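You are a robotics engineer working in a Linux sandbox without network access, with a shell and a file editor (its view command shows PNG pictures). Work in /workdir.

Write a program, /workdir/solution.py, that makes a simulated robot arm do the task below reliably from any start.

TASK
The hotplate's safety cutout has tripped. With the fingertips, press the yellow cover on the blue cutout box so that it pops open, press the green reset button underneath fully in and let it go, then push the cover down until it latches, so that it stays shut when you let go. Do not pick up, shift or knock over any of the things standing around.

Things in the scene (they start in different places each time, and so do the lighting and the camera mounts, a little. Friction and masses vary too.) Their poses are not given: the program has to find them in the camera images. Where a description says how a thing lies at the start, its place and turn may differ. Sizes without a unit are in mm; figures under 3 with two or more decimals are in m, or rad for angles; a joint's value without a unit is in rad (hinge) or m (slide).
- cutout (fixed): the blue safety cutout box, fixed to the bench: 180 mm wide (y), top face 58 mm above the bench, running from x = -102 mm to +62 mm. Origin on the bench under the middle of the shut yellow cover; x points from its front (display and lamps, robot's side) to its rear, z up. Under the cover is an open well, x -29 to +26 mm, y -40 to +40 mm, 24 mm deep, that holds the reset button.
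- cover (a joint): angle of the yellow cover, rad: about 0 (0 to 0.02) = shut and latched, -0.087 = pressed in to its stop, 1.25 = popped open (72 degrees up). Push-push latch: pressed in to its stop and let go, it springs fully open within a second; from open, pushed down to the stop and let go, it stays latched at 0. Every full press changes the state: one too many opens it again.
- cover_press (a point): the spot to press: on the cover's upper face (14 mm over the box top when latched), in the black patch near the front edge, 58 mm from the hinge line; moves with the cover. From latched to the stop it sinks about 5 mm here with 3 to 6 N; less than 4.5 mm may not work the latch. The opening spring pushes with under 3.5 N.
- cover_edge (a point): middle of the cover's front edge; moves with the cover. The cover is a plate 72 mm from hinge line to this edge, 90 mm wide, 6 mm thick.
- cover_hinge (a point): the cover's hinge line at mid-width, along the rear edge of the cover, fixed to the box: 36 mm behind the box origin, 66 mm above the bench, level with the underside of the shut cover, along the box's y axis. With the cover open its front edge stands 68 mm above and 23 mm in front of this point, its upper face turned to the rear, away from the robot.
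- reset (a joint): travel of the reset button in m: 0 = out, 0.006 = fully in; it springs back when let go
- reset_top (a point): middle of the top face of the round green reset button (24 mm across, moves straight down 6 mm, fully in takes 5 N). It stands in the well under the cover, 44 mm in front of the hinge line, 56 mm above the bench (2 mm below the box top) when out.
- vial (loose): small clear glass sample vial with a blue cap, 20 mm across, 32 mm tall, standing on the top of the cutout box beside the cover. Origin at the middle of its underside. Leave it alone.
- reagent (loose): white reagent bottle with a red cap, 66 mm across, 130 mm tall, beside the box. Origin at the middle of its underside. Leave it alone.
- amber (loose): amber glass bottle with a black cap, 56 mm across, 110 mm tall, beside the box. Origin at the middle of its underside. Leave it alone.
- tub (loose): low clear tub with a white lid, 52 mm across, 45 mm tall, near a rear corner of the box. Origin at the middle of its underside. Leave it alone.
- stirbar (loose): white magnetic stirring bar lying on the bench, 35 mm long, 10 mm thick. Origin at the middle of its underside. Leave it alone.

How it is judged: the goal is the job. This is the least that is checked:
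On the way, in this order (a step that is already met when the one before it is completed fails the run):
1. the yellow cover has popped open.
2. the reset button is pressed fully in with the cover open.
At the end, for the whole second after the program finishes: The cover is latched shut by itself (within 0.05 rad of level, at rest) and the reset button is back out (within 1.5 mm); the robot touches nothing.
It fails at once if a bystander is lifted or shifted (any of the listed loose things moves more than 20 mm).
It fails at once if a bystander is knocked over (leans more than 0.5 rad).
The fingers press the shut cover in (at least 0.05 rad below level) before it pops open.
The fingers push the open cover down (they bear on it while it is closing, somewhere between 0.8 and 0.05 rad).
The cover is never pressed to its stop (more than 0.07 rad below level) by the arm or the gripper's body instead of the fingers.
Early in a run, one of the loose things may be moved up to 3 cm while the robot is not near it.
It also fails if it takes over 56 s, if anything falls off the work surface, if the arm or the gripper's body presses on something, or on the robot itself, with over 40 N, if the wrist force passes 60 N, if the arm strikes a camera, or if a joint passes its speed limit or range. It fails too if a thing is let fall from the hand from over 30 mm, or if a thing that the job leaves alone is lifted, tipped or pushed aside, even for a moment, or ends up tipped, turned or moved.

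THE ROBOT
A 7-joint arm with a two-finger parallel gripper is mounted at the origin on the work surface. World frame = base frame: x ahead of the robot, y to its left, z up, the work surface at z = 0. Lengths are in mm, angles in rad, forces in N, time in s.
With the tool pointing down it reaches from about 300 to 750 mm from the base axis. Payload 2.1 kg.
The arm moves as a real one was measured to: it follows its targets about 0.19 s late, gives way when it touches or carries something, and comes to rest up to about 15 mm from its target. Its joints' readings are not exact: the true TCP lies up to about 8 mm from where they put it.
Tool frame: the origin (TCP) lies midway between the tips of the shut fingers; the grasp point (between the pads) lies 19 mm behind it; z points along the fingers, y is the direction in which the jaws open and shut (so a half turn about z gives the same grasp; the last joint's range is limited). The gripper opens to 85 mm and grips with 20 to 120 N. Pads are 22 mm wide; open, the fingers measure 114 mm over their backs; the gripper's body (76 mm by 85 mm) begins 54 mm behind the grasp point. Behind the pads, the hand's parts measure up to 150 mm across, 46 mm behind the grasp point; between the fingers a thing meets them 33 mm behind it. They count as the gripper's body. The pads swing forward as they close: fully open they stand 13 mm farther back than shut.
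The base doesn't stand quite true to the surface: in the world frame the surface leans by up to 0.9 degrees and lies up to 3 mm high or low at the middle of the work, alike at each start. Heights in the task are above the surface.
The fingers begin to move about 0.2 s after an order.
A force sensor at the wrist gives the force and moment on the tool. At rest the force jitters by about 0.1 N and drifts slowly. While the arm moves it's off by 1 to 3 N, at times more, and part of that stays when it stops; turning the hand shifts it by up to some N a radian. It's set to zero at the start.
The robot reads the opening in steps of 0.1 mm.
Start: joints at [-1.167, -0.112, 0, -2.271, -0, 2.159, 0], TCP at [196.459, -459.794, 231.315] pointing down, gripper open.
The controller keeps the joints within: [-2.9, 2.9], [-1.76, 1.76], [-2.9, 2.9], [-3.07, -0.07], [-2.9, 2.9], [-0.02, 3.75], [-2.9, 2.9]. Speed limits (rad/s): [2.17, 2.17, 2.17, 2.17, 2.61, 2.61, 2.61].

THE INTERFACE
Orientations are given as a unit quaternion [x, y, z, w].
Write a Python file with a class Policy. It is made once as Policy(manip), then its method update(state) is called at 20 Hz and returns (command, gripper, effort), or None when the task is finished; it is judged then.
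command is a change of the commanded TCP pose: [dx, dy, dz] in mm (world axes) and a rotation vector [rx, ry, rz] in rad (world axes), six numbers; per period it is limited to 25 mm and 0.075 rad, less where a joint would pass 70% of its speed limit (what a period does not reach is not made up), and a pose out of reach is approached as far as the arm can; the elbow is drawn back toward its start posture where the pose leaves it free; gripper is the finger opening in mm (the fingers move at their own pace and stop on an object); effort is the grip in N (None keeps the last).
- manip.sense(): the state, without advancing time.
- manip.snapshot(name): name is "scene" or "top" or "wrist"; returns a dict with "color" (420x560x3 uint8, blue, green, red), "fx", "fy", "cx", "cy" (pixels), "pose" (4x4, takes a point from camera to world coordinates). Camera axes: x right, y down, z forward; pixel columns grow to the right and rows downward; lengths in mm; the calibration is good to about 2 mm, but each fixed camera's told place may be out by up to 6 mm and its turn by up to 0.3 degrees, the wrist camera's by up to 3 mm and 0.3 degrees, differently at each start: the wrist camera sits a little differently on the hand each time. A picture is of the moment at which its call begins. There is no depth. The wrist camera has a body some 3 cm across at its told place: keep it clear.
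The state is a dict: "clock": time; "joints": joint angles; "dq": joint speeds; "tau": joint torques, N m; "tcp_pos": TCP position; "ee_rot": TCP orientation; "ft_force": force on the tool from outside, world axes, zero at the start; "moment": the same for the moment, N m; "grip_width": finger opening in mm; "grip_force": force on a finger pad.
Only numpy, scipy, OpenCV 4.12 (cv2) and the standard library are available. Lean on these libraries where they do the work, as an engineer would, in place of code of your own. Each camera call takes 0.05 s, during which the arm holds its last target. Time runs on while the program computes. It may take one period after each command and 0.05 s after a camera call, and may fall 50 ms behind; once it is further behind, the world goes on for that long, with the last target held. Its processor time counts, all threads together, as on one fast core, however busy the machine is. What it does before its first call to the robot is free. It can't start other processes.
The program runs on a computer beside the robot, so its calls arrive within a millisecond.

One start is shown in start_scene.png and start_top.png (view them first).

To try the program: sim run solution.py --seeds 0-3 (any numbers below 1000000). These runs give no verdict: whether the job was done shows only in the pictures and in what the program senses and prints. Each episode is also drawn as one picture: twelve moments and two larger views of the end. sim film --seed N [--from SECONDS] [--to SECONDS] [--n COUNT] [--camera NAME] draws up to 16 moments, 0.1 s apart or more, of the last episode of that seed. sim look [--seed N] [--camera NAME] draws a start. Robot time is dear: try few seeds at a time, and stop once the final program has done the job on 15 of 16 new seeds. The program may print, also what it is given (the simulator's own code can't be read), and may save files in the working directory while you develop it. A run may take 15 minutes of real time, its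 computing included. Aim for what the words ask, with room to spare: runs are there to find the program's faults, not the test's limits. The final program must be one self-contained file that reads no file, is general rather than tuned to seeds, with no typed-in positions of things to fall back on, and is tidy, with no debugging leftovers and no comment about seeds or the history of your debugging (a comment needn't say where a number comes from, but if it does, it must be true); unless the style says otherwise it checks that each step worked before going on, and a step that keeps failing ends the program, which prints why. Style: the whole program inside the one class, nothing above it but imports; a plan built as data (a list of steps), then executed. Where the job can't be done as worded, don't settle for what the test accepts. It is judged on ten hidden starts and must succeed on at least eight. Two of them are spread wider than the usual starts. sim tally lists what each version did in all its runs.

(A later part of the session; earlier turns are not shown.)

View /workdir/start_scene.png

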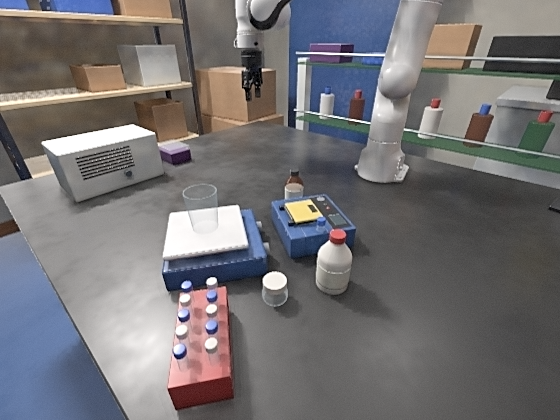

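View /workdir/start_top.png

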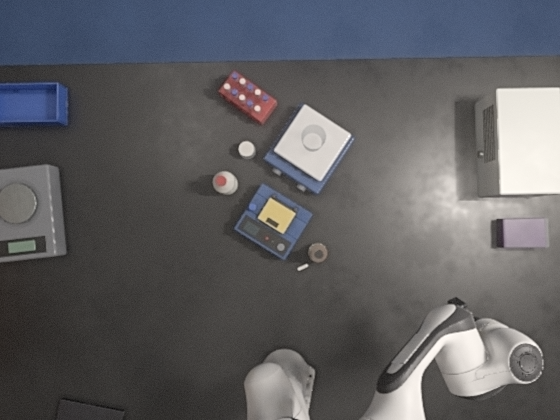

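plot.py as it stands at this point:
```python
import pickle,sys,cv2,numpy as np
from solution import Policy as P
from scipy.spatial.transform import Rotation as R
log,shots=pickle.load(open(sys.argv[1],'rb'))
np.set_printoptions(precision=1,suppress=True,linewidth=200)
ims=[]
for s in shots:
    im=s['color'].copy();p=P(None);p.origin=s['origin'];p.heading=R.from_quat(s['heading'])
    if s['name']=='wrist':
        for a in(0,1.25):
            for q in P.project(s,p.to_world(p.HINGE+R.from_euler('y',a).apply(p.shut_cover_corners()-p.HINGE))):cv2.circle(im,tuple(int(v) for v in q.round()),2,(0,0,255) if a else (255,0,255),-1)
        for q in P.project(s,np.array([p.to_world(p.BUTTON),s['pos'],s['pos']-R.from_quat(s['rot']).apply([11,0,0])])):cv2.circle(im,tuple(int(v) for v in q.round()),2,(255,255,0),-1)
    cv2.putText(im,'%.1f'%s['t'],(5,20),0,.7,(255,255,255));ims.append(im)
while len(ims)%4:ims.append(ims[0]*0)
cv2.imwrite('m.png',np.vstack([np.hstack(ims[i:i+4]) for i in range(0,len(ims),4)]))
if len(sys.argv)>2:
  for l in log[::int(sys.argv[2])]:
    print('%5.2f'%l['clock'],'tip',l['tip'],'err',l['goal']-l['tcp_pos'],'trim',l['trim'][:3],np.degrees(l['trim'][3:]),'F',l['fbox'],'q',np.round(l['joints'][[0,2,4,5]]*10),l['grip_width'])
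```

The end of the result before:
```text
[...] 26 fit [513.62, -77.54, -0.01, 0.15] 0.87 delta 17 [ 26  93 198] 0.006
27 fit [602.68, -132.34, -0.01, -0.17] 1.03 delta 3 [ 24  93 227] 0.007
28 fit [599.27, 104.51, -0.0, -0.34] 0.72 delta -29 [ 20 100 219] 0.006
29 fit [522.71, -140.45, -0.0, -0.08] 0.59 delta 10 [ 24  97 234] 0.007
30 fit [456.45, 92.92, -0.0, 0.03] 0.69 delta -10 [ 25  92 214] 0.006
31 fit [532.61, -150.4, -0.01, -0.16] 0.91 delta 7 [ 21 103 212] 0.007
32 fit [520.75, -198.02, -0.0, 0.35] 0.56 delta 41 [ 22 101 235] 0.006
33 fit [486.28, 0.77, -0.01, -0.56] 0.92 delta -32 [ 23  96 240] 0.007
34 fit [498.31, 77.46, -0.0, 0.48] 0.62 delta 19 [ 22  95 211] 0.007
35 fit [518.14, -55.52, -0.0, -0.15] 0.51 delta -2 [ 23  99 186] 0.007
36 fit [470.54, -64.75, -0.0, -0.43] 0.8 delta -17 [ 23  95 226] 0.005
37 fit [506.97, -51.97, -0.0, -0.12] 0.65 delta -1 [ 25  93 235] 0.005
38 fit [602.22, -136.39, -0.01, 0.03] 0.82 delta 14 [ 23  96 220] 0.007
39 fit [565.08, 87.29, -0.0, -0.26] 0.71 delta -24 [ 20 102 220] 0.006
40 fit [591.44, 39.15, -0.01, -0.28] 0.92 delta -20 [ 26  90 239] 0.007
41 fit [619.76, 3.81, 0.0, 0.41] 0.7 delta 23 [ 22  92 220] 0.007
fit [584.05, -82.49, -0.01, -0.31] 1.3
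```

```bash
cd /workdir; cat solution.py tail.txt > dev.py; for s in 12 32 30; do sim run dev.py --seeds $s; done
```

```text
seed 12: ran (34.7 s)
  peaks (forces smoothed over 0.04 s; joint_speed as a share of its limit): {'wrist_N': 16.29, 'joint_speed': 0.43}
  printed:
    fit [525.63, 152.32, -0.0, -0.55] 0.61
     0.1 s  done: find the box
    fit [531.21, 143.39, -0.89, -0.56] 0.38
     4.6 s  done: measure the box from close by
    yellow 0.8
    press [-0.6 -0.4  0.1] [-7.3 -1.  14.5]
    yellow 0.0
    12.0 s  done: pop the cover open
    button [-4.9  4.7  0. ]
    button [-6.1  4.5  0. ]
    press [-1.2 -1.2 -1.9] [-9.1 -1.1 12.7]
    21.9 s  done: press the reset button
    yellow 0.0
    press [-4.5 -0.4 -0.3] [-4.3 -1.  14.1]
    yellow 0.79
    33.4 s  done: latch the cover
    logs/45255_143.pkl
seed 12 drawn, picture: /workdir/pics/film_3_12.png
1 run
seed 32: ran (34.4 s)
  peaks (forces smoothed over 0.04 s; joint_speed as a share of its limit): {'wrist_N': 16.08, 'joint_speed': 0.46}
  printed:
    fit [496.26, -185.46, -0.0, 0.34] 0.54
     0.1 s  done: find the box
    fit [498.18, -205.08, 0.19, 0.32] 0.55
     4.0 s  done: measure the box from close by
    yellow 0.8
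    press [-1.  -0.9 -1.8] [-7.2  1.6 13.4]
    yellow 0.0
    11.5 s  done: pop the cover open
    button [0.1 3.3 0. ]
    button [1.1 3.9 0. ]
    press [-0.8  0.8 -1.5] [-8.7  2.5 13.6]
    21.5 s  done: press the reset button
    yellow 0.0
    press [-2.8  1.9 -0.2] [-3.5  1.8 14.1]
    yellow 0.8
    33.0 s  done: latch the cover
    logs/45900_-205.pkl
seed 32 drawn, picture: /workdir/pics/film_4_32.png
1 run
seed 30: ran (31.45 s)
  peaks (forces smoothed over 0.04 s; joint_speed as a share of its limit): {'wrist_N': 17.05, 'joint_speed': 0.71}
  printed:
    fit [462.97, 97.15, -0.0, 0.01] 0.64
     0.1 s  done: find the box
    fit [473.31, 93.72, -4.56, -0.01] 0.39
     4.2 s  done: measure the box from close by
    yellow 0.8
    press [-1.3  0.2  4. ] [-7.5 -0.8 12.9]
    yellow 0.0
    11.0 s  done: pop the cover open
    button [-5.8  9.4  0. ]
    button [-4.1  9.7  0. ]
    press [-0.1 -0.2  0. ] [-7.5 -3.  14. ]
    18.9 s  done: press the reset button
    yellow 0.0
    press [-3.7  0.6 -0.3] [-5.9  0.4 15. ]
    yellow 0.81
    30.1 s  done: latch the cover
    logs/44909_94.pkl
seed 30 drawn, picture: /workdir/pics/film_5_30.png
1 run
```

```bash
cd /workdir; python3 plot.py logs/45255_143.pkl; cp m.png a.png; python3 plot.py logs/45900_-205.pkl; cp m.png b.png; python3 plot.py logs/44909_94.pkl 5 | sed -n 20,125p | cut -c1-150
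```

View /workdir/a.png

View /workdir/m.png

View /workdir/pics/film_5_30.png

```text
 4.90 tip [-10.1   2.6 158. ] err [ -7.   -1.1 -28. ] trim [ 0.3 -1.6  2.7] [-0.8 -1.2 -0.3] F [ 0.4 -0.6  0.1] q [-1.  3.  0. 24.] 0.0
 5.15 tip [-17.3  -0.5 131.2] err [ -3.3   0.9 -28.1] trim [ 0.3 -1.6  2.7] [-0.8 -1.2 -0.3] F [-1.3  0.1 -0.5] q [-0.  2. -0. 26.] 0.0
 5.40 tip [-23.   -2.6 104.6] err [  1.    2.6 -12.5] trim [ 0.8 -0.8  0.8] [-0.6 -1.2 -0.3] F [ 0.7 -0.4 -0.5] q [-0.  2. -1. 27.] 0.0
 5.65 tip [-24.8  -2.4  92. ] err [2.8 2.4 0. ] trim [ 2.1  0.6 -0.4] [-0.3 -1.1 -0.3] F [ 0.  -0.4 -0.6] q [-0.  2. -1. 28.] 0.0
 5.90 tip [-24.   -1.6  91.1] err [2.1 1.6 0.9] trim [ 3.3  1.6 -0. ] [-0.1 -1.1 -0.3] F [-0.3  0.   0.3] q [ 0.  2. -1. 28.] 0.0
 6.15 tip [-24.   -1.2  91.1] err [ 1.7  1.2 -3.2] trim [ 4.3  2.2 -0. ] [-0.1 -1.1 -0.3] F [-0.3 -0.4  0.3] q [ 0.  2. -1. 28.] 0.0
 6.40 tip [-23.7  -0.5  88.6] err [ 1.4  0.5 -4.7] trim [ 5.   2.6 -0. ] [-0.1 -1.1 -0.3] F [ 0.1  0.  -0.5] q [ 0.  2. -1. 28.] 0.0
 6.65 tip [-23.7   0.1  84.2] err [ 1.5 -0.1 -4.2] trim [ 5.7  2.7 -0. ] [-0.1 -1.1 -0.3] F [-0.3 -0.3 -0.7] q [ 1.  1. -1. 28.] 0.0
 6.90 tip [-23.7   0.2  80.1] err [ 1.4 -0.2 -4.1] trim [ 6.4  2.5 -0. ] [-0.1 -1.1 -0.3] F [-0.5 -0.3 -0.4] q [ 1.  1. -1. 28.] 0.0
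 7.15 tip [-23.2   0.1  76.2] err [ 0.9 -0.1 -4.3] trim [ 6.9  2.5 -0. ] [-0.1 -1.1 -0.3] F [-2.7  0.3  3.3] q [ 1.  1. -1. 28.] 0.0
 7.40 tip [-23.3   0.1  75.5] err [ 1.  -0.1 -7.5] trim [ 6.9  2.5 -0. ] [-0.1 -1.1 -0.3] F [-2.1 -0.1  3.9] q [ 1.  1. -1. 28.] 0.0
 7.65 tip [-23.6   0.1  72.4] err [ 1.3 -0.1 -8.5] trim [ 6.9  2.5 -0. ] [-0.1 -1.1 -0.3] F [-2.8  0.1  4. ] q [ 1.  1. -1. 28.] 0.0
 7.90 tip [-23.6   0.2  71. ] err [  1.3  -0.2 -11.1] trim [ 6.9  2.5 -0. ] [-0.1 -1.1 -0.3] F [-7.2 -1.2 11.3] q [ 1.  1. -1. 28.] 0.0
 8.15 tip [-23.6   0.2  71. ] err [  1.3  -0.2 -14.2] trim [ 6.9  2.5 -0. ] [-0.1 -1.1 -0.3] F [-7.5 -0.8 12.3] q [ 1.  1. -1. 28.] 0.0
 8.40 tip [-23.6   0.2  71. ] err [  1.3  -0.2 -14.2] trim [ 6.9  2.5 -0. ] [-0.1 -1.1 -0.3] F [-7.7 -0.8 12.8] q [ 1.  1. -1. 28.] 0.0
 8.70 tip [-23.6   0.2  71. ] err [  1.3  -0.2 -11.5] trim [ 6.9  2.5 -0. ] [-0.1 -1.1 -0.3] F [-7.8 -1.  13.3] q [ 1.  1. -1. 28.] 0.0
 8.95 tip [-23.5   0.2  71. ] err [ 1.2 -0.2  2.2] trim [ 6.9  2.5 -0. ] [-0.1 -1.1 -0.3] F [-7.4 -0.9 11.4] q [ 1.  1. -1. 28.] 0.0
 9.20 tip [-22.9   0.3  71.8] err [ 0.6 -0.3 16.4] trim [ 6.9  2.5 -0. ] [-0.1 -1.1 -0.3] F [-3.7 -0.7  3.1] q [ 1.  1. -1. 28.] -0.0
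 9.45 tip [-16.4   0.9  80.9] err [-5.9 -0.8 11.8] trim [ 6.9  2.5 -0. ] [-0.1 -1.1 -0.3] F [-2.3 -0.   2.3] q [ 1.  1. -1. 28.] -0.0
 9.70 tip [-13.3   0.8  89.7] err [-9.6 -0.7  3.6] trim [6.  2.4 0.3] [-0.1 -0.9 -0.2] F [-1.1 -0.5  3.5] q [ 1.  1. -1. 28.] -0.0
 9.95 tip [-13.1   0.8  91.9] err [-27.3  -0.6  18.4] trim [3.2 2.2 0.9] [-0.  -0.3 -0.2] F [ 1.7 -0.2  0.9] q [ 2.  0. -1. 28.] -0.0
10.20 tip [-23.4   1.8 105.3] err [-26.6  -1.5  14.5] trim [-0.9  1.9  2.7] [ 0.  -0.  -0.1] F [ 1.1 -0.2  1.8] q [ 2.  0. -1. 27.] 0.0
10.45 tip [-41.    1.7 118.4] err [-9.  -1.5  1.4] trim [-8.7  1.   5.1] [0.2 0.4 0.2] F [-0.9 -0.6  0.7] q [ 2.  0. -1. 27.] 0.0
10.70 tip [-52.4  -0.  119.9] err [2.4 0.  0.1] trim [-9.2  0.7  5.2] [0.4 0.6 0.3] F [-0.7 -0.5 -0.8] q [ 2.  0. -1. 27.] 0.0
10.95 tip [-53.7  -1.  119.8] err [3.7 1.  0.2] trim [-7.4  1.   5.3] [0.5 0.6 0.4] F [-0.1 -0.2 -0.4] q [ 2.  0. -1. 27.] 0.0
11.25 tip [-53.6  -1.1 115.8] err [3.5 1.1 1.2] trim [-5.6  1.6  5.4] [0.6 0.6 0.4] F [-0.1 -0.2 -0.2] q [ 2.  0. -1. 27.] 0.0
11.50 tip [-51.3   0.2 117. ] err [ 0.8 -0.2  2.1] trim [-4.2  1.9  5.5] [ 0.5 -0.1  0.4] F [0.3 0.4 0.2] q [ 2.  0. -1. 27.] 0.0
11.75 tip [-48.6   2.9 117.5] err [-1.9 -3.   2.9] trim [-4.8  1.   5.8] [ 0.3 -1.1  0.1] F [ 0.9  0.8 -0. ] q [ 2.  1. -2. 29.] 0.0
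12.00 tip [-51.8   3.9 118.9] err [ 1.5 -3.9  1.6] trim [-4.8 -1.   6.3] [ 0.  -1.8 -0.2] F [-1.1  0.3 -0.1] q [-0.  2. -3. 31.] 0.0
12.25 tip [-54.6  -1.2 119.7] err [11.6  1.1 -6.2] trim [-2.9 -1.6  6.4] [-0.1 -1.9 -0.3] F [-1.4 -0.5  0.5] q [-2.  4. -4. 32.] 0.0
12.50 tip [-50.4  -4.2 116.9] err [ 22.6   4.  -17.3] trim [-2.4 -1.4  6.4] [-0.2 -1.9 -0.3] F [-2.1  0.2 -0.1] q [-4.  6. -5. 32.] 0.0
12.75 tip [-39.   -8.8 105.5] err [13.2  8.7 -7.7] trim [4.1 2.1 2.2] [ 0.6 -1.2 -0.1] F [-0.3 -0.8 -0.6] q [-7.  9. -5. 32.] 0.0
13.00 tip [-29.8  -5.2  99. ] err [ 3.9  5.3 -1.1] trim [7.8 5.9 0.7] [ 1.2 -0.8  0.2] F [ 0.2 -0.6  0.2] q [-9. 11. -5. 33.] 0.0
13.30 tip [-25.   2.  98.] err [ 2.   0.5 -5.1] trim [8.1 6.2 0.6] [ 1.2 -0.6  0.5] F [-0.8 -0.4 -0.3] q [-10.  11.  -5.  33.] 0.0
13.55 tip [-23.7   7.5  91.9] err [  9.5   1.6 -13.2] trim [8.1 5.2 0.4] [ 1.  -0.6  0.5] F [ 0.  -0.8 -0. ] q [-11.  13.  -4.  33.] 0.0
13.80 tip [-17.9   9.7  83.5] err [ 4.1 -0.2 -5.5] trim [10.4  4.4 -2.2] [ 0.7 -0.7  0.4] F [ 0.5  0.4 -1.1] q [-15.  17.  -4.  33.] 0.0
14.05 tip [-14.7   9.1  81. ] err [ 0.9  0.4 -3. ] trim [11.3  4.8 -4.1] [ 0.3 -0.9  0.4] F [-0.1 -0.1 -0.5] q [-16.  18.  -4.  33.] 0.0
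14.35 tip [-14.2  11.4  79.2] err [ 2.1 -1.8 -4.3] trim [11.6  4.2 -4.3] [ 0.2 -0.9  0.4] F [-0.1 -0.  -0.3] q [-16.  18.  -4.  33.] 0.0
14.60 tip [-12.   10.4  76.5] err [-0.  -0.8 -5.7] trim [12.   3.4 -4.3] [ 0.2 -0.9  0.4] F [ 0.3 -0.4  0.4] q [-17.  19.  -4.  33.] 0.0
14.85 tip [-11.3   8.   73.2] err [-0.8  1.6 -6.4] trim [11.7  3.8 -4.3] [ 0.2 -0.9  0.4] F [-0.3  0.4 -0. ] q [-18.  19.  -4.  33.] 0.0
15.10 tip [-11.5   8.3  69.7] err [-0.6  1.3 -6.9] trim [11.3  4.6 -4.3] [ 0.2 -0.9  0.4] F [-0.1 -0.3  0.5] q [-18.  20.  -4.  33.] 0.0
15.35 tip [-11.8   9.   66. ] err [-0.2  0.6 -7.2] trim [11.2  5.  -4.3] [ 0.2 -0.9  0.4] F [-0.2 -0.3  0. ] q [-18.  20.  -4.  33.] 0.0
15.60 tip [-11.9   9.2  62.3] err [-0.1  0.4 -7.5] trim [11.1  5.3 -4.3] [ 0.2 -0.9  0.4] F [-0.2 -0.1  0.1] q [-19.  21.  -4.  34.] 0.0
15.85 tip [-11.9   9.1  58.6] err [-0.2  0.5 -7.8] trim [11.   5.5 -4.3] [ 0.2 -0.9  0.4] F [-0.4 -0.2  0. ] q [-19.  21.  -5.  34.] 0.0
16.10 tip [-11.8   9.2  55.2] err [-0.2  0.4 -8.4] trim [10.9  5.7 -4.3] [ 0.2 -0.9  0.4] F [-1.9 -0.4  1.7] q [-19.  21.  -5.  34.] -0.0
16.35 tip [-11.9   9.3  52.5] err [-0.1  0.3 -9.8] trim [10.9  5.7 -4.3] [ 0.2 -0.9  0.4] F [-2.5 -0.8  3.8] q [-19.  21.  -5.  34.] -0.0
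16.60 tip [-11.9   9.4  50.2] err [ -0.1   0.3 -11.4] trim [10.9  5.7 -4.3] [ 0.2 -0.9  0.4] F [-8.2 -2.5 11.8] q [-20.  21.  -5.  34.] -0.0
16.85 tip [-12.1   9.4  50.1] err [  0.1   0.3 -11.4] trim [10.9  5.7 -4.3] [ 0.2 -0.9  0.4] F [-7.  -2.8 12.4] q [-20.  21.  -6.  34.] -0.0
17.15 tip [-12.1   9.5  50. ] err [ 0.1  0.3 -9.9] trim [10.9  5.7 -4.3] [ 0.2 -0.9  0.4] F [-7.8 -4.1 14.5] q [-20.  21.  -6.  34.] -0.0
17.40 tip [-12.1   9.3  50.2] err [0.1 0.4 3.4] trim [10.9  5.7 -4.3] [ 0.2 -0.9  0.4] F [-6.4 -1.2  9.3] q [-20.  21.  -6.  34.] -0.0
17.65 tip [-10.    9.3  55.5] err [-1.9  0.4 13.2] trim [10.9  5.7 -4.3] [ 0.2 -0.9  0.4] F [-1.8 -0.1  1.1] q [-19.  21.  -6.  34.] -0.0
17.90 tip [-5.4 10.  68.4] err [-6.5 -0.3  3.5] trim [10.9  5.7 -4.3] [ 0.2 -0.9  0.4] F [-0.1 -0.1 -0.5] q [-18.  19.  -6.  34.] 0.0
18.15 tip [-5.5 11.9 72.6] err [-7.9 -2.6  1.1] trim [ 9.6  5.3 -4.5] [ 0.2 -0.6  0.4] F [-0.6 -0.1 -0.8] q [-18.  19.  -6.  34.] 0.0
18.40 tip [-6.4  6.7 76.9] err [-20.8  -0.8  14.3] trim [ 7.7  4.9 -4.7] [ 0.2 -0.2  0.3] F [-2.7  4.2 -4.8] q [-17.  18.  -6.  33.] 0.0
18.65 tip [-14.3   4.7  92.2] err [-30.   -3.1  20.5] trim [ 7.7  4.9 -4.7] [ 0.2 -0.2  0.3] F [ 0.1 -0.3 -0.1] q [-14.  15.  -6.  33.] 0.0
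18.90 tip [-22.    3.6 104. ] err [-27.8  -3.6  16. ] trim [ 0.6  4.1 -1.6] [0.4 0.3 0.2] F [-0.5 -0.9 -0.5] q [-10.  11.  -7.  33.] 0.0
19.15 tip [-31.8   3.2 109.2] err [-13.2  -3.1  19.5] trim [-10.3   2.6   4.5] [0.3 0.9 0.2] F [-0.6  0.2 -1.4] q [-6.  7. -7. 32.] 0.0
19.40 tip [-35.8   1.1 113.1] err [-0.4 -1.  32.4] trim [-15.4   1.7  10.1] [0.3 1.6 0.3] F [-0.4  0.2 -0.5] q [-2.  4. -5. 31.] 0.0
19.65 tip [-33.9  -0.2 127.7] err [ 5.9  0.2 34.3] trim [-15.6   1.8  14.7] [0.4 2.2 0.4] F [ 0.2  1.9 -1.2] q [ 1.  2. -2. 29.] 0.0
19.90 tip [-25.4  -0.7 151.7] err [ 0.6  0.7 17.5] trim [-16.2   1.8  23.5] [0.7 3.6 0.5] F [ 0.7  0.  -1.4] q [ 1.  1. -1. 27.] 0.0
20.15 tip [-19.7  -1.9 169.7] err [7.9 1.8 0.1] trim [-18.    2.6  26. ] [1.  4.4 0.5] F [-0.4  0.2  0.3] q [ 1.  1. -1. 25.] 0.0
20.40 tip [-11.4  -1.3 174.8] err [28.3  1.1 -4.9] trim [-18.    2.6  26. ] [1.  4.4 0.5] F [-0.6 -0.6  0.3] q [ 1.  1. -0. 25.] 0.0
20.65 tip [ 14.4  -0.7 175.5] err [24.2  0.5 -5.6] trim [-18.    2.6  26. ] [1.  4.4 0.5] F [-0.9  0.9 -0.6] q [ 1.  1. -0. 25.] 0.0
20.95 tip [ 39.7   0.1 171.9] err [ 1.1 -0.1 -8.7] trim [-15.7   2.7  24.1] [1.  4.6 0.5] F [ 0.8  0.2 -0.3] q [ 1.  0. -0. 25.] 0.0
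21.20 tip [ 40.9   0.1 163.1] err [ -0.1  -0.1 -27.3] trim [-15.8   2.7  24. ] [1.  4.6 0.5] F [-0.5 -0.2 -0.3] q [ 1.  0. -0. 25.] 0.0
21.45 tip [ 40.9   0.5 140.2] err [ -0.1  -0.5 -15.8] trim [-15.8   2.6  22.1] [1.  4.3 0.4] F [ 0.7 -0.8 -0.9] q [ 1.  0. -0. 25.] 0.0
21.70 tip [ 42.2   0.9 122.8] err [-1.4 -0.9  1.6] trim [-16.2   2.2  20.7] [1.  3.5 0.4] F [ 0.6  0.1 -0.1] q [ 1.  0. -0. 26.] 0.0
21.95 tip [ 43.5   1.5 121. ] err [-5.1 -1.5  3.4] trim [-17.3   1.6  22.2] [0.9 2.9 0.4] F [-0.2 -0.1 -0. ] q [ 1.  0. -0. 26.] 0.0
22.20 tip [ 42.2   1.8 119.3] err [-9.7 -1.8  5. ] trim [-19.3   0.8  24.3] [0.7 2.6 0.3] F [ 0.1 -0.6  0.3] q [ 1.  0. -0. 26.] 0.0
22.45 tip [ 35.3   1.5 120.1] err [-8.6 -1.5  3.5] trim [-21.6  -0.1  26.7] [0.6 2.4 0.2] F [-0.8  0.  -0.8] q [ 2.  0. -0. 26.] 0.0
22.70 tip [ 26.8   0.9 122.7] err [-5.9 -0.9 -0.3] trim [-22.8  -0.7  27.8] [ 0.4  2.3 -0. ] F [-0.3  0.4 -0.6] q [ 2.  0. -0. 26.] 0.0
22.95 tip [ 19.3   0.1 122.8] err [-4.1 -0.1 -2.3] trim [-22.9  -0.9  27.6] [ 0.3  2.2 -0.2] F [-0.8 -0.8  0.2] q [ 2.  0. -0. 26.] 0.0
23.20 tip [ 15.    0.1 121.7] err [-5.1 -0.1 -3.6] trim [-23.   -0.9  26.9] [ 0.3  2.3 -0.3] F [ 0.3  0.1 -0. ] q [ 2.  0. -1. 26.] 0.0
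23.45 tip [ 10.1   0.1 119.9] err [-5.4 -0.  -4.8] trim [-23.6  -1.   25.9] [ 0.3  2.4 -0.4] F [ 0.8 -0.5  1.6] q [ 2.  0. -1. 27.] 0.0
23.70 tip [  4.5   0.  116.9] err [-4.7 -0.  -5.2] trim [-24.1  -1.   24.6] [ 0.3  2.6 -0.4] F [ 0.9 -0.2  1.5] q [ 2.  0. -1. 27.] -0.0
23.95 tip [ -0.9  -0.  112.8] err [-3.7  0.  -5. ] trim [-24.3  -1.   23.6] [ 0.3  2.6 -0.4] F [0.5 0.3 1.9] q [ 2.  0. -1. 27.] -0.0
24.20 tip [ -5.8  -0.1 108.3] err [-2.9  0.1 -4.7] trim [-24.2  -1.   22.9] [ 0.3  2.7 -0.3] F [0.1 0.2 2.2] q [ 2.  0. -1. 27.] -0.0
24.45 tip [-10.3  -0.  103.9] err [-1.9  0.  -5.1] trim [-23.9  -1.   22.2] [ 0.3  2.7 -0.3] F [0.6 0.4 2.4] q [ 2.  0. -1. 27.] -0.0
24.70 tip [-13.6   0.  100.3] err [-1.7 -0.  -6.6] trim [-23.5  -1.   21.3] [ 0.3  2.8 -0.3] F [0.8 0.4 1.3] q [ 2.  0. -1. 27.] -0.0
24.95 tip [-16.    0.1  97.2] err [-1.8 -0.1 -8.8] trim [-23.3  -1.   19.4] [ 0.3  3.  -0.3] F [1.6 0.1 1.7] q [ 2.  0. -1. 27.] -0.0
25.20 tip [-19.3   0.2  91.8] err [-0.5 -0.2 -9. ] trim [-23.   -1.1  17. ] [ 0.2  3.2 -0.3] F [0.8 0.6 2.4] q [ 2.  0. -1. 28.] -0.0
25.45 tip [-22.7   0.2  84.4] err [ 0.3 -0.2 -6.2] trim [-22.5  -1.2  16.2] [ 0.2  3.3 -0.3] F [-1.  1.  3.] q [ 2.  0. -1. 28.] -0.0
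25.70 tip [-24.5   0.3  78.5] err [ 2.2 -0.3 -4.3] trim [-22.5  -1.2  16.2] [ 0.2  3.3 -0.3] F [-0.7  0.4  3.2] q [ 2.  0. -1. 28.] -0.0
25.95 tip [-25.3   0.4  74.7] err [ 3.  -0.4 -4.4] trim [-22.5  -1.2  16.2] [ 0.2  3.3 -0.3] F [-0.9  0.5  2.9] q [ 2.  0. -1. 28.] -0.0
26.20 tip [-25.8   0.4  70.7] err [ 3.5 -0.5 -4.5] trim [-22.5  -1.2  16.2] [ 0.2  3.3 -0.3] F [-1.1  1.2  3.4] q [ 2.  0. -1. 28.] -0.0
26.45 tip [-26.1   0.5  67.2] err [ 3.7 -0.5 -4.9] trim [-22.5  -1.2  16.2] [ 0.2  3.3 -0.3] F [-1.1  0.8  4.2] q [ 2.  0. -1. 28.] -0.0
26.70 tip [-26.    0.6  66.7] err [ 3.7 -0.6 -8.5] trim [-22.5  -1.2  16.2] [ 0.2  3.3 -0.3] F [-4.6  0.3 11. ] q [ 2.  0. -1. 28.] -0.0
26.95 tip [-26.    0.6  66.6] err [ 3.7 -0.6 -8.4] trim [-22.5  -1.2  16.2] [ 0.2  3.3 -0.3] F [-6.6 -0.  15.1] q [ 2.  0. -1. 28.] -0.0
27.25 tip [-26.    0.6  66.6] err [ 3.7 -0.6 -6.9] trim [-22.5  -1.2  16.2] [ 0.2  3.3 -0.3] F [-6.6 -0.  15.2] q [ 2.  0. -1. 28.] -0.0
27.50 tip [-26.    0.6  66.8] err [ 3.7 -0.6  6.6] trim [-22.5  -1.2  16.2] [ 0.2  3.3 -0.3] F [-5.5  0.1 11. ] q [ 2.  0. -1. 28.] -0.0
27.75 tip [-25.7   0.6  67.4] err [ 3.4 -0.7 19.7] trim [-22.5  -1.2  16.2] [ 0.2  3.3 -0.3] F [-3.7  0.1  2.6] q [ 2.  0. -1. 28.] -0.0
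28.00 tip [-23.2   0.2  74.6] err [ 0.9 -0.1 13.9] trim [-22.5  -1.2  16.2] [ 0.2  3.3 -0.3] F [-0.  -0.6 -0.3] q [ 2.  0. -1. 28.] 0.0
28.25 tip [-22.3  -0.2  77.2] err [-4.7  0.3 16.7] trim [-22.5  -1.1  19.6] [ 0.3  3.5 -0.3] F [-0.1 -0.2 -0. ] q [ 2.  0. -1. 28.] 0.0
28.50 tip [-25.6  -1.6  83.6] err [-19.6   1.8  31. ] trim [-22.4  -1.1  20.8] [ 0.3  3.6 -0.3] F [ 0.1 -0.6  0.5] q [ 2.  0. -1. 28.] 0.0
28.75 tip [-37.3  -2.7 105.6] err [-11.3   2.7  16.4] trim [-25.6  -0.3  24.7] [ 0.5  3.6 -0.3] F [-0.1 -0.1 -1. ] q [ 2.  0. -1. 27.] 0.0
29.00 tip [-48.4  -2.7 121. ] err [12.6  2.7 20.6] trim [-27.7   0.5  26.9] [ 0.7  3.7 -0.3] F [-1.1 -0.3 -1. ] q [ 2.  0. -1. 27.] 0.0
29.25 tip [-45.2  -2.9 141.9] err [25.1  2.9 24.3] trim [-27.7   0.5  26.9] [ 0.7  3.7 -0.3] F [-0.8  1.  -0.2] q [ 2.  0. -1. 25.] 0.0
29.50 tip [-30.3  -3.5 172.6] err [15.4  3.6  1.9] trim [-23.8   1.6  26.6] [ 0.9  4.1 -0.1] F [-1.   0.3  0. ] q [ 2. -0. -0. 24.] 0.0
29.75 tip [-20.3  -1.7 180.6] err [ 5.4  1.7 -5.8] trim [-19.6   2.9  23.9] [1.2 4.8 0.2] F [ 0.1  0.2 -0. ] q [ 2. -0. -0. 23.] 0.0
30.00 tip [-16.1  -0.  174.7] err [1.1 0.  0.3] trim [-18.3   3.2  22.9] [1.3 4.9 0.3] F [-0.3 -0.2  0.1] q [ 2. -0. -0. 23.] 0.0
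```

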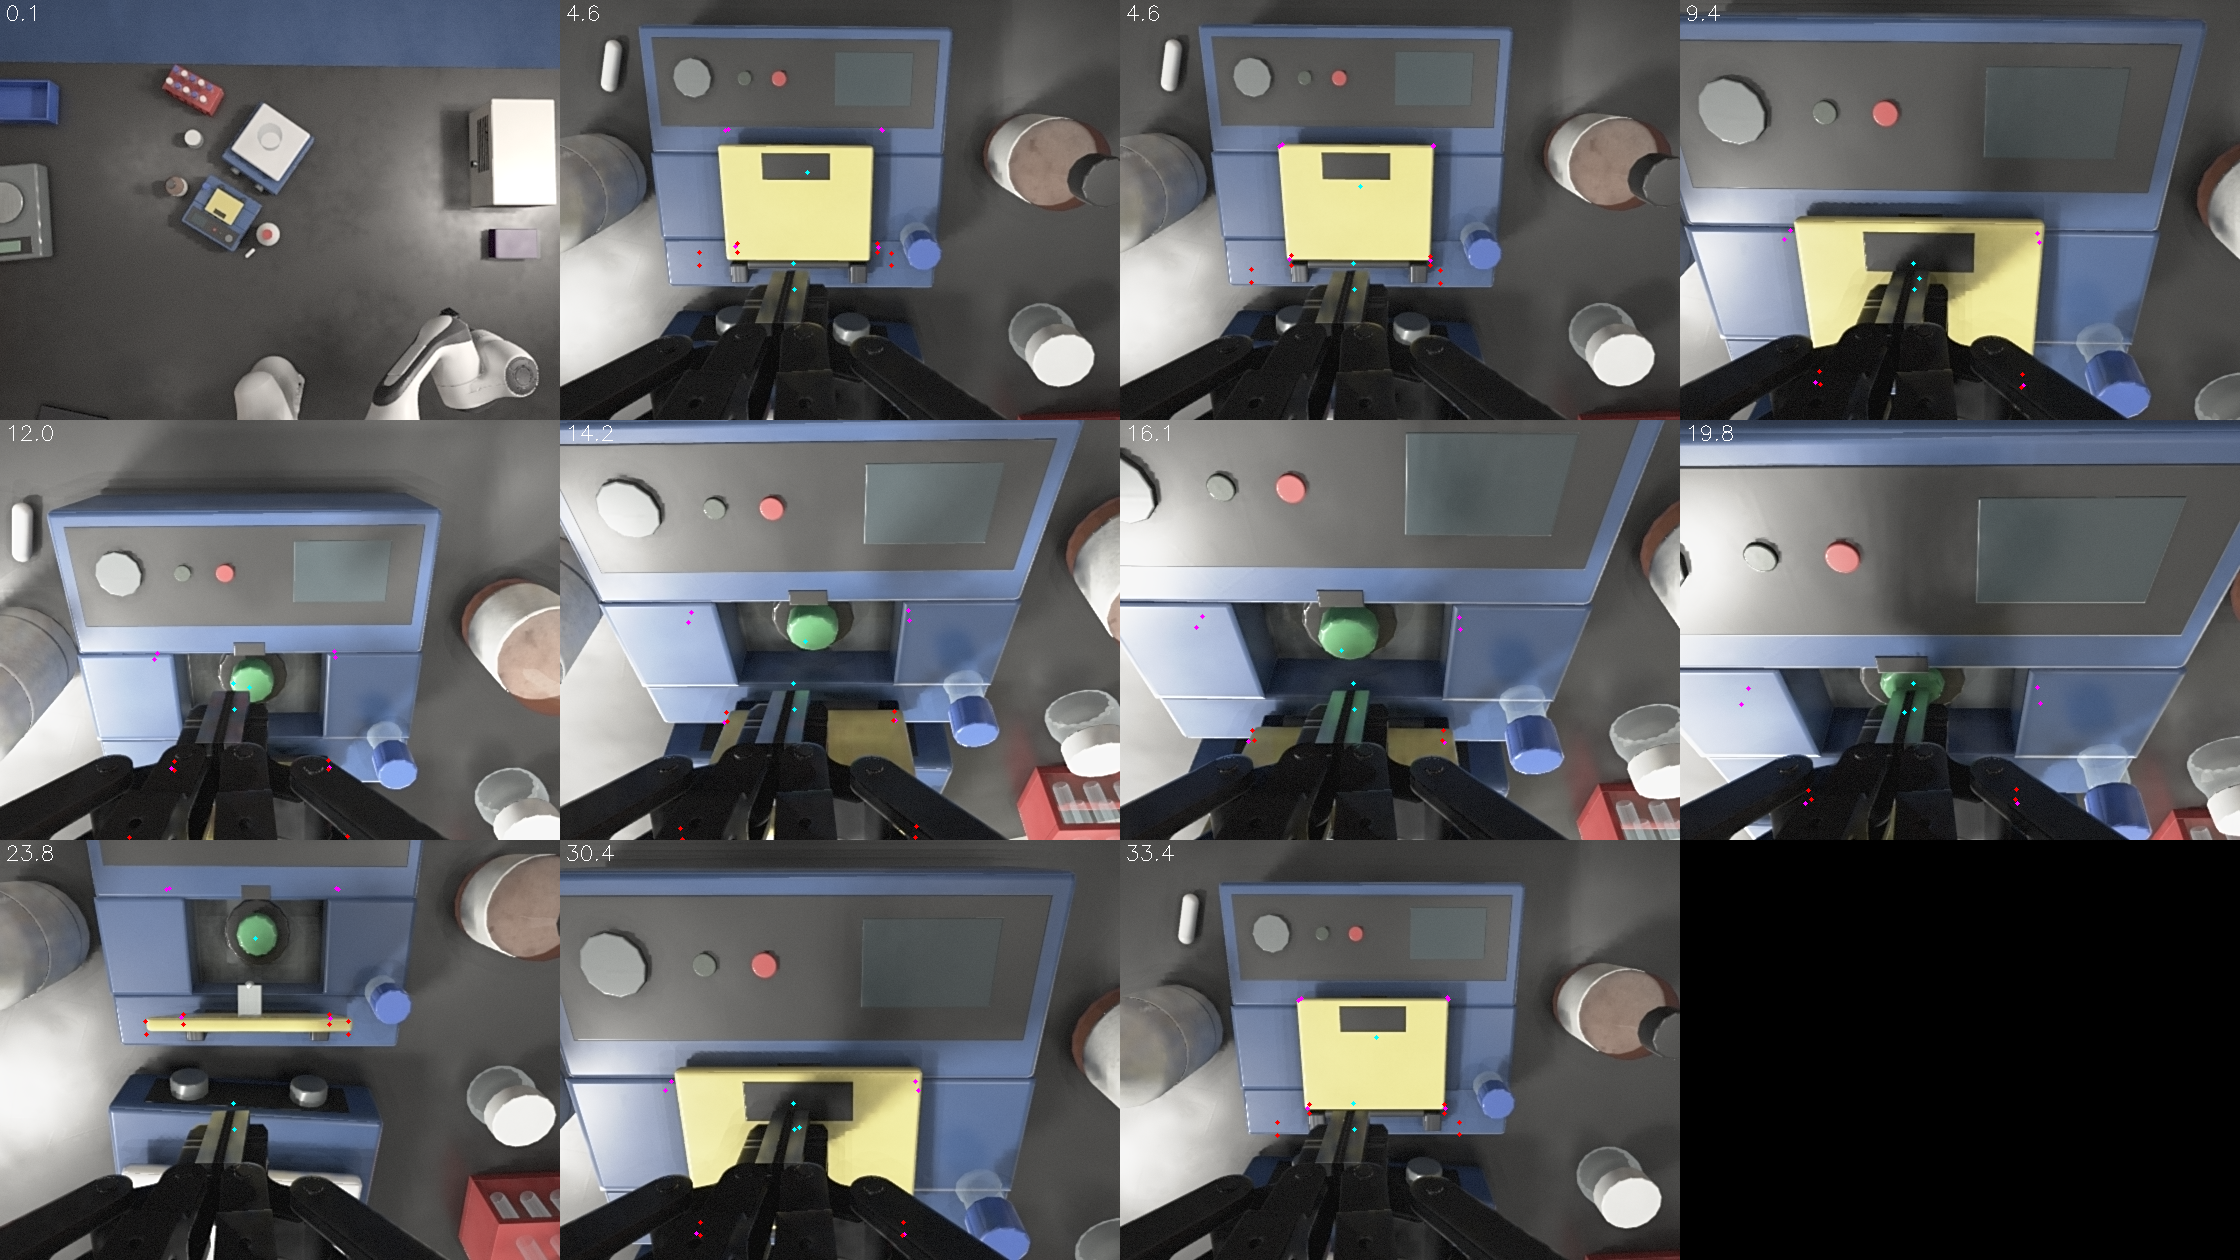

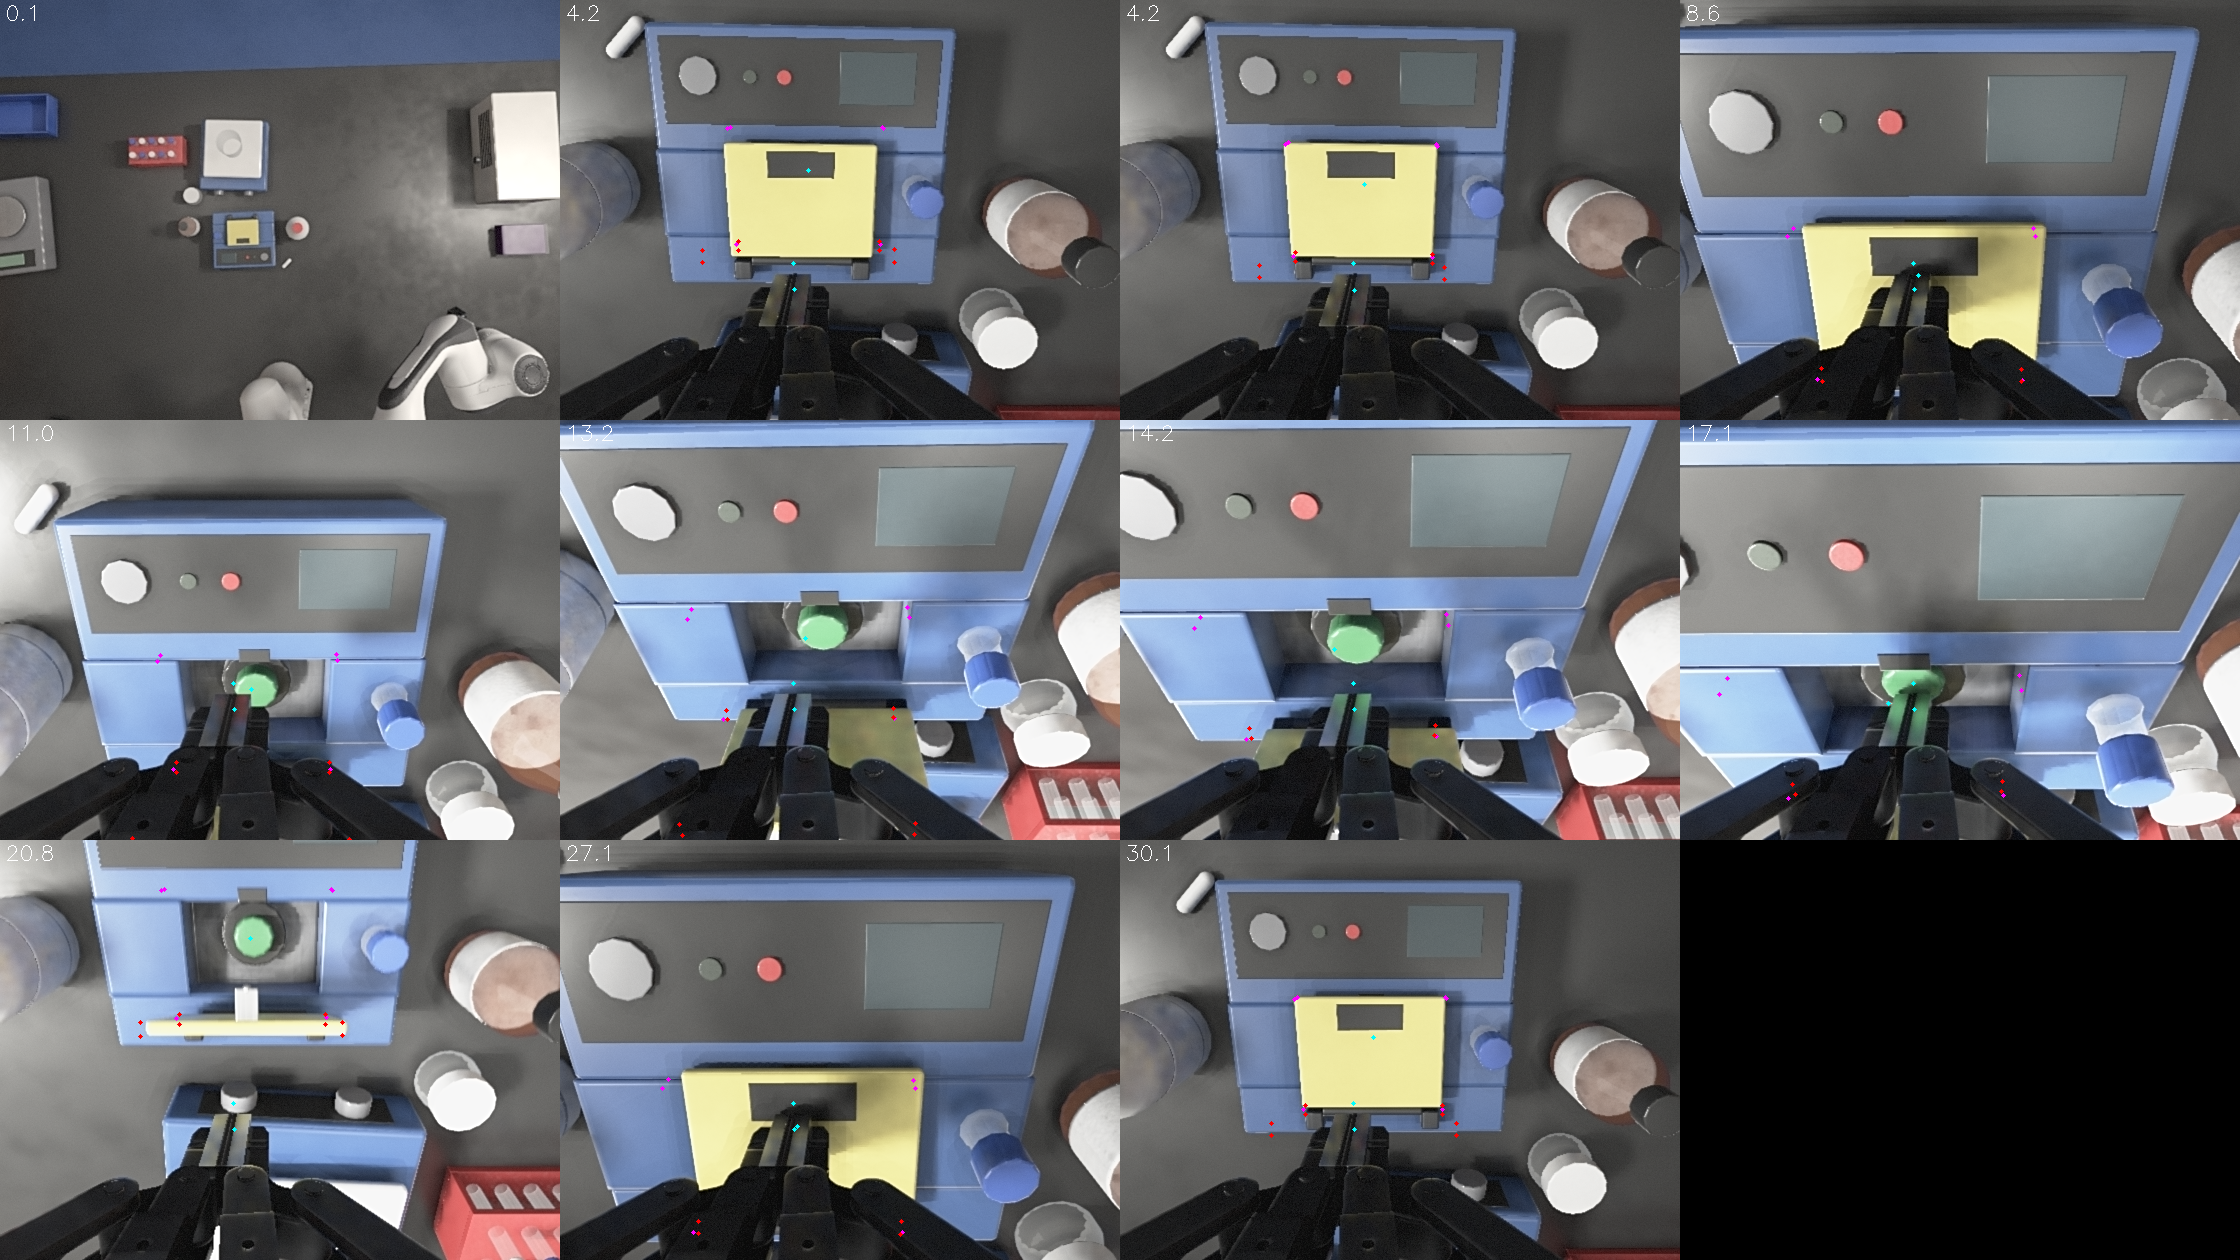

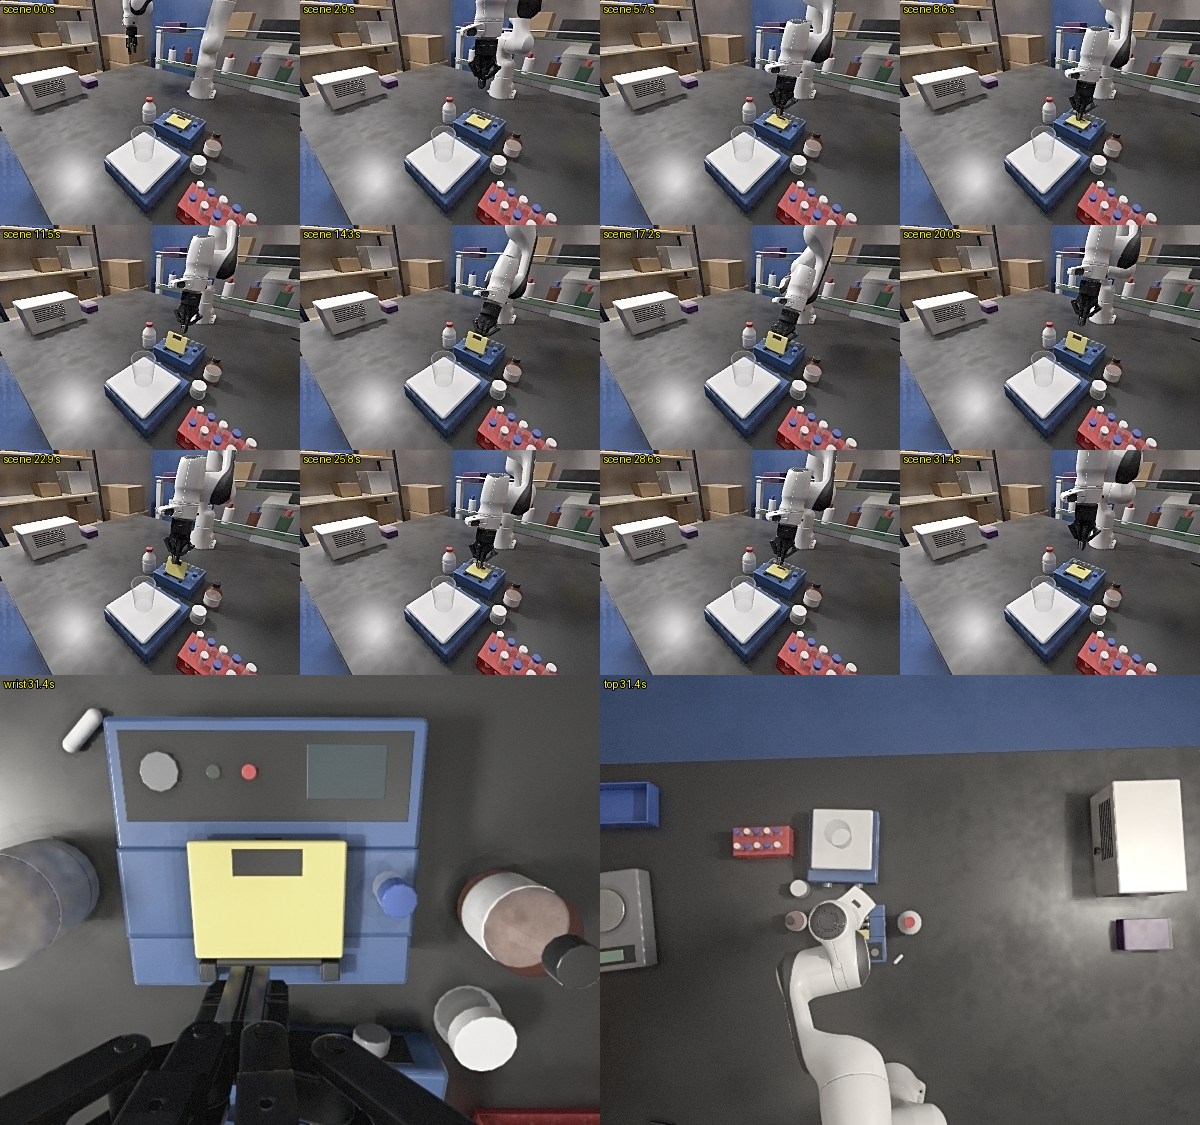

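```bash
cd /workdir; cat > sw.py <<'E'
import numpy as np,pickle,glob
from scipy.spatial.transform import Rotation as R, Slerp
for f in glob.glob('logs/*'):
    log,_=pickle.load(open(f,'rb'));q=np.array([l['joints'] for l in log if l['clock']>5]);print(f,q.min(0).round(2),q.max(0).round(2))
a=[0,0,0,82.5,-82.5,0,88];d=[333,0,316,0,384,0,0];al=np.array([0,-1,1,1,-1,1,1])*np.pi/2
def fk(q):
    T=np.eye(4);z=[];p=[]
    for i in range(7):
        c,s,ca,sa=np.cos(q[i]),np.sin(q[i]),np.cos(al[i]),np.sin(al[i])
        T=T@np.array([[c,-s,0,a[i]],[s*ca,c*ca,-sa,-sa*d[i]],[s*sa,c*sa,ca,ca*d[i]],[0,0,0,1]]);z.append(T[:3,2]);p.append(T[:3,3].copy())
    e=T[:3,3]+T[:3,2]*280.5;z=np.array(z)
    return e,T[:3,:3],np.vstack([np.cross(z,e-np.array(p)).T/1000,z.T])
def run(r,dl,cap,lean=26):
    H=R.from_euler('z',np.radians(dl));o=np.array([r,0,0])
    def pose(tip,l):
        l=np.radians(l);sk=np.radians(np.clip(-dl,-cap,cap))*(l>.2)
        z=np.array([np.tan(l),np.tan(l)*np.tan(sk),-1]);z/=np.linalg.norm(z)
        x=np.cross([0,-1,0],z);x/=np.linalg.norm(x);Rm=H*R.from_matrix(np.c_[x,np.cross(z,x),z])
        return o+H.apply(tip)+Rm.apply([11,0,0]),Rm
    W=[([-50,0,120],8,40),([-50,0,120],8,10),([-50,0,120],lean,21),([-26,0,98],lean,25),([-15,0,78],lean,25),([-8,0,45],lean,60),([-50,0,120],lean,35),([-25,0,170],8,21)]
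    q=np.array([0,.1,0,-2.5,0,2.7,0.]);p0,R0=pose(*W[0][:2]);mx=0;qs=[]
    for k,(t,l,n) in enumerate(W):
        p1,R1=pose(t,l);tv=(R1*R0.inv()).as_rotvec()
        for ph in np.linspace(0,np.pi,n+1)[1:]:
            s=(1-np.cos(ph))/2;p=p0+s*(p1-p0);Rr=R.from_rotvec(s*tv)*R0;qo=q.copy()
            for it in range(3):
                e,Rm,J=fk(q);er=np.r_[(p-e)/1000,(Rr*R.from_matrix(Rm).inv()).as_rotvec()]
                Jp=J.T@np.linalg.inv(J@J.T+1e-5*np.eye(6));q=q+Jp@er
                if it==0:q=q+(np.eye(7)-Jp@J)@(-.05*q[2]*np.eye(7)[2])
            if k:mx=max(mx,np.abs(q-qo).max()/.05);qs.append(q)
        p0,R0=p1,R1
    qs=np.abs(qs).max(0);return '%.1f/%.1f/%.1f/%.1f'%(mx,qs[2],qs[4],qs[5])
for cap in(0,20,30):
  print('cap',cap,'rate/q3/q5/q6')
  for r in(420,450,480,520,600):print(r,[run(r,dl,cap) for dl in(3,10,20,25,35,50)])
E
python3 sw.py
```

```text
logs/45255_143.pkl [-0.01  0.   -0.2  -2.49 -1.06  2.27  0.83] [ 0.53  0.28  0.29 -2.14  0.    2.79  1.88]
logs/45900_-205.pkl [-0.57 -0.04  0.   -2.56 -0.    2.28 -1.9 ] [-0.45  0.25  0.17 -2.17  1.24  2.87 -0.72]
logs/44909_94.pkl [-1.97 -0.29 -0.01 -2.94 -0.66  2.32  0.21] [ 0.21  0.09  2.12 -2.36 -0.    3.44  0.85]
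logs/45151_-88.pkl [-0.28  0.09 -0.67 -2.52 -0.67  2.2   0.13] [ 0.56  0.42  0.16 -1.91  0.12  3.24  0.82]
cap 0 rate/q3/q5/q6
420 ['1.0/0.3/0.3/3.5', '2.5/1.8/1.1/3.5', '2.0/1.7/1.0/3.5', '1.1/0.5/1.8/3.1', '1.1/0.3/1.6/2.9', '1.0/0.2/1.3/2.8']
450 ['1.0/0.5/0.4/3.5', '4.4/1.9/1.3/3.5', '1.3/0.5/1.9/3.1', '1.3/0.3/1.7/3.0', '1.2/0.2/1.5/2.9', '1.1/0.2/1.3/2.8']
480 ['5.4/2.1/1.9/4.4', '1.4/0.9/2.0/3.2', '1.5/0.3/1.7/3.0', '1.5/0.2/1.6/3.0', '1.3/0.2/1.4/2.9', '1.1/0.1/1.2/2.8']
520 ['1.9/0.3/1.8/3.2', '1.7/0.2/1.7/3.1', '1.7/0.1/1.6/3.0', '1.6/0.1/1.5/3.0', '1.4/0.1/1.3/2.9', '1.1/0.0/1.1/2.7']
600 ['1.0/0.1/0.3/3.2', '1.3/0.2/0.9/3.2', '1.4/0.1/1.1/3.0', '1.3/0.1/1.1/3.0', '1.2/0.1/1.1/2.9', '1.0/0.1/0.9/2.7']
cap 20 rate/q3/q5/q6
420 ['1.0/0.0/0.0/3.5', '1.0/0.1/0.1/3.5', '1.1/0.2/0.2/3.6', '1.1/0.6/0.6/3.6', '1.8/1.7/1.0/3.6', '1.2/0.3/1.8/3.0']
450 ['1.0/0.0/0.0/3.5', '1.0/0.1/0.1/3.5', '1.1/0.2/0.2/3.5', '1.1/1.0/0.7/3.5', '1.6/0.8/2.1/3.2', '1.4/0.2/1.7/2.9']
480 ['1.0/0.0/0.0/3.4', '1.0/0.2/0.1/3.4', '1.1/0.3/0.2/3.5', '1.6/2.0/2.0/4.4', '1.8/0.3/2.0/3.1', '1.5/0.1/1.6/2.9']
520 ['5.7/0.2/0.2/3.4', '6.6/1.0/0.9/3.4', '10.4/2.7/1.6/4.8', '2.0/0.2/2.0/3.2', '2.0/0.1/1.8/3.1', '1.5/0.0/1.5/2.9']
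600 ['1.0/0.0/0.0/3.3', '1.0/0.0/0.1/3.3', '1.1/0.0/0.2/3.3', '1.2/0.3/0.7/3.3', '1.5/0.2/1.3/3.1', '1.3/0.1/1.2/2.9']
cap 30 rate/q3/q5/q6
420 ['1.0/0.0/0.0/3.5', '1.0/0.1/0.1/3.5', '1.1/0.2/0.2/3.6', '1.1/0.2/0.2/3.6', '1.2/0.7/0.6/3.7', '2.0/1.7/1.4/3.7']
450 ['1.0/0.0/0.0/3.5', '1.0/0.1/0.1/3.5', '1.1/0.2/0.2/3.5', '1.1/0.3/0.3/3.6', '1.3/1.0/0.8/3.6', '1.9/0.3/2.1/3.1']
480 ['1.0/0.0/0.0/3.4', '1.0/0.2/0.1/3.4', '1.1/0.3/0.2/3.5', '1.1/0.4/0.3/3.5', '2.2/1.9/2.0/4.5', '2.1/0.2/2.0/3.0']
520 ['5.7/0.2/0.2/3.4', '6.6/1.0/0.9/3.4', '10.4/2.7/1.6/4.8', '10.3/2.4/1.6/4.9', '3.2/0.2/2.3/3.2', '2.1/0.1/1.8/3.0']
600 ['1.0/0.0/0.0/3.3', '1.0/0.0/0.1/3.3', '1.1/0.0/0.2/3.3', '1.1/0.1/0.2/3.3', '1.9/0.5/1.1/3.4', '1.7/0.2/1.5/3.0']
```

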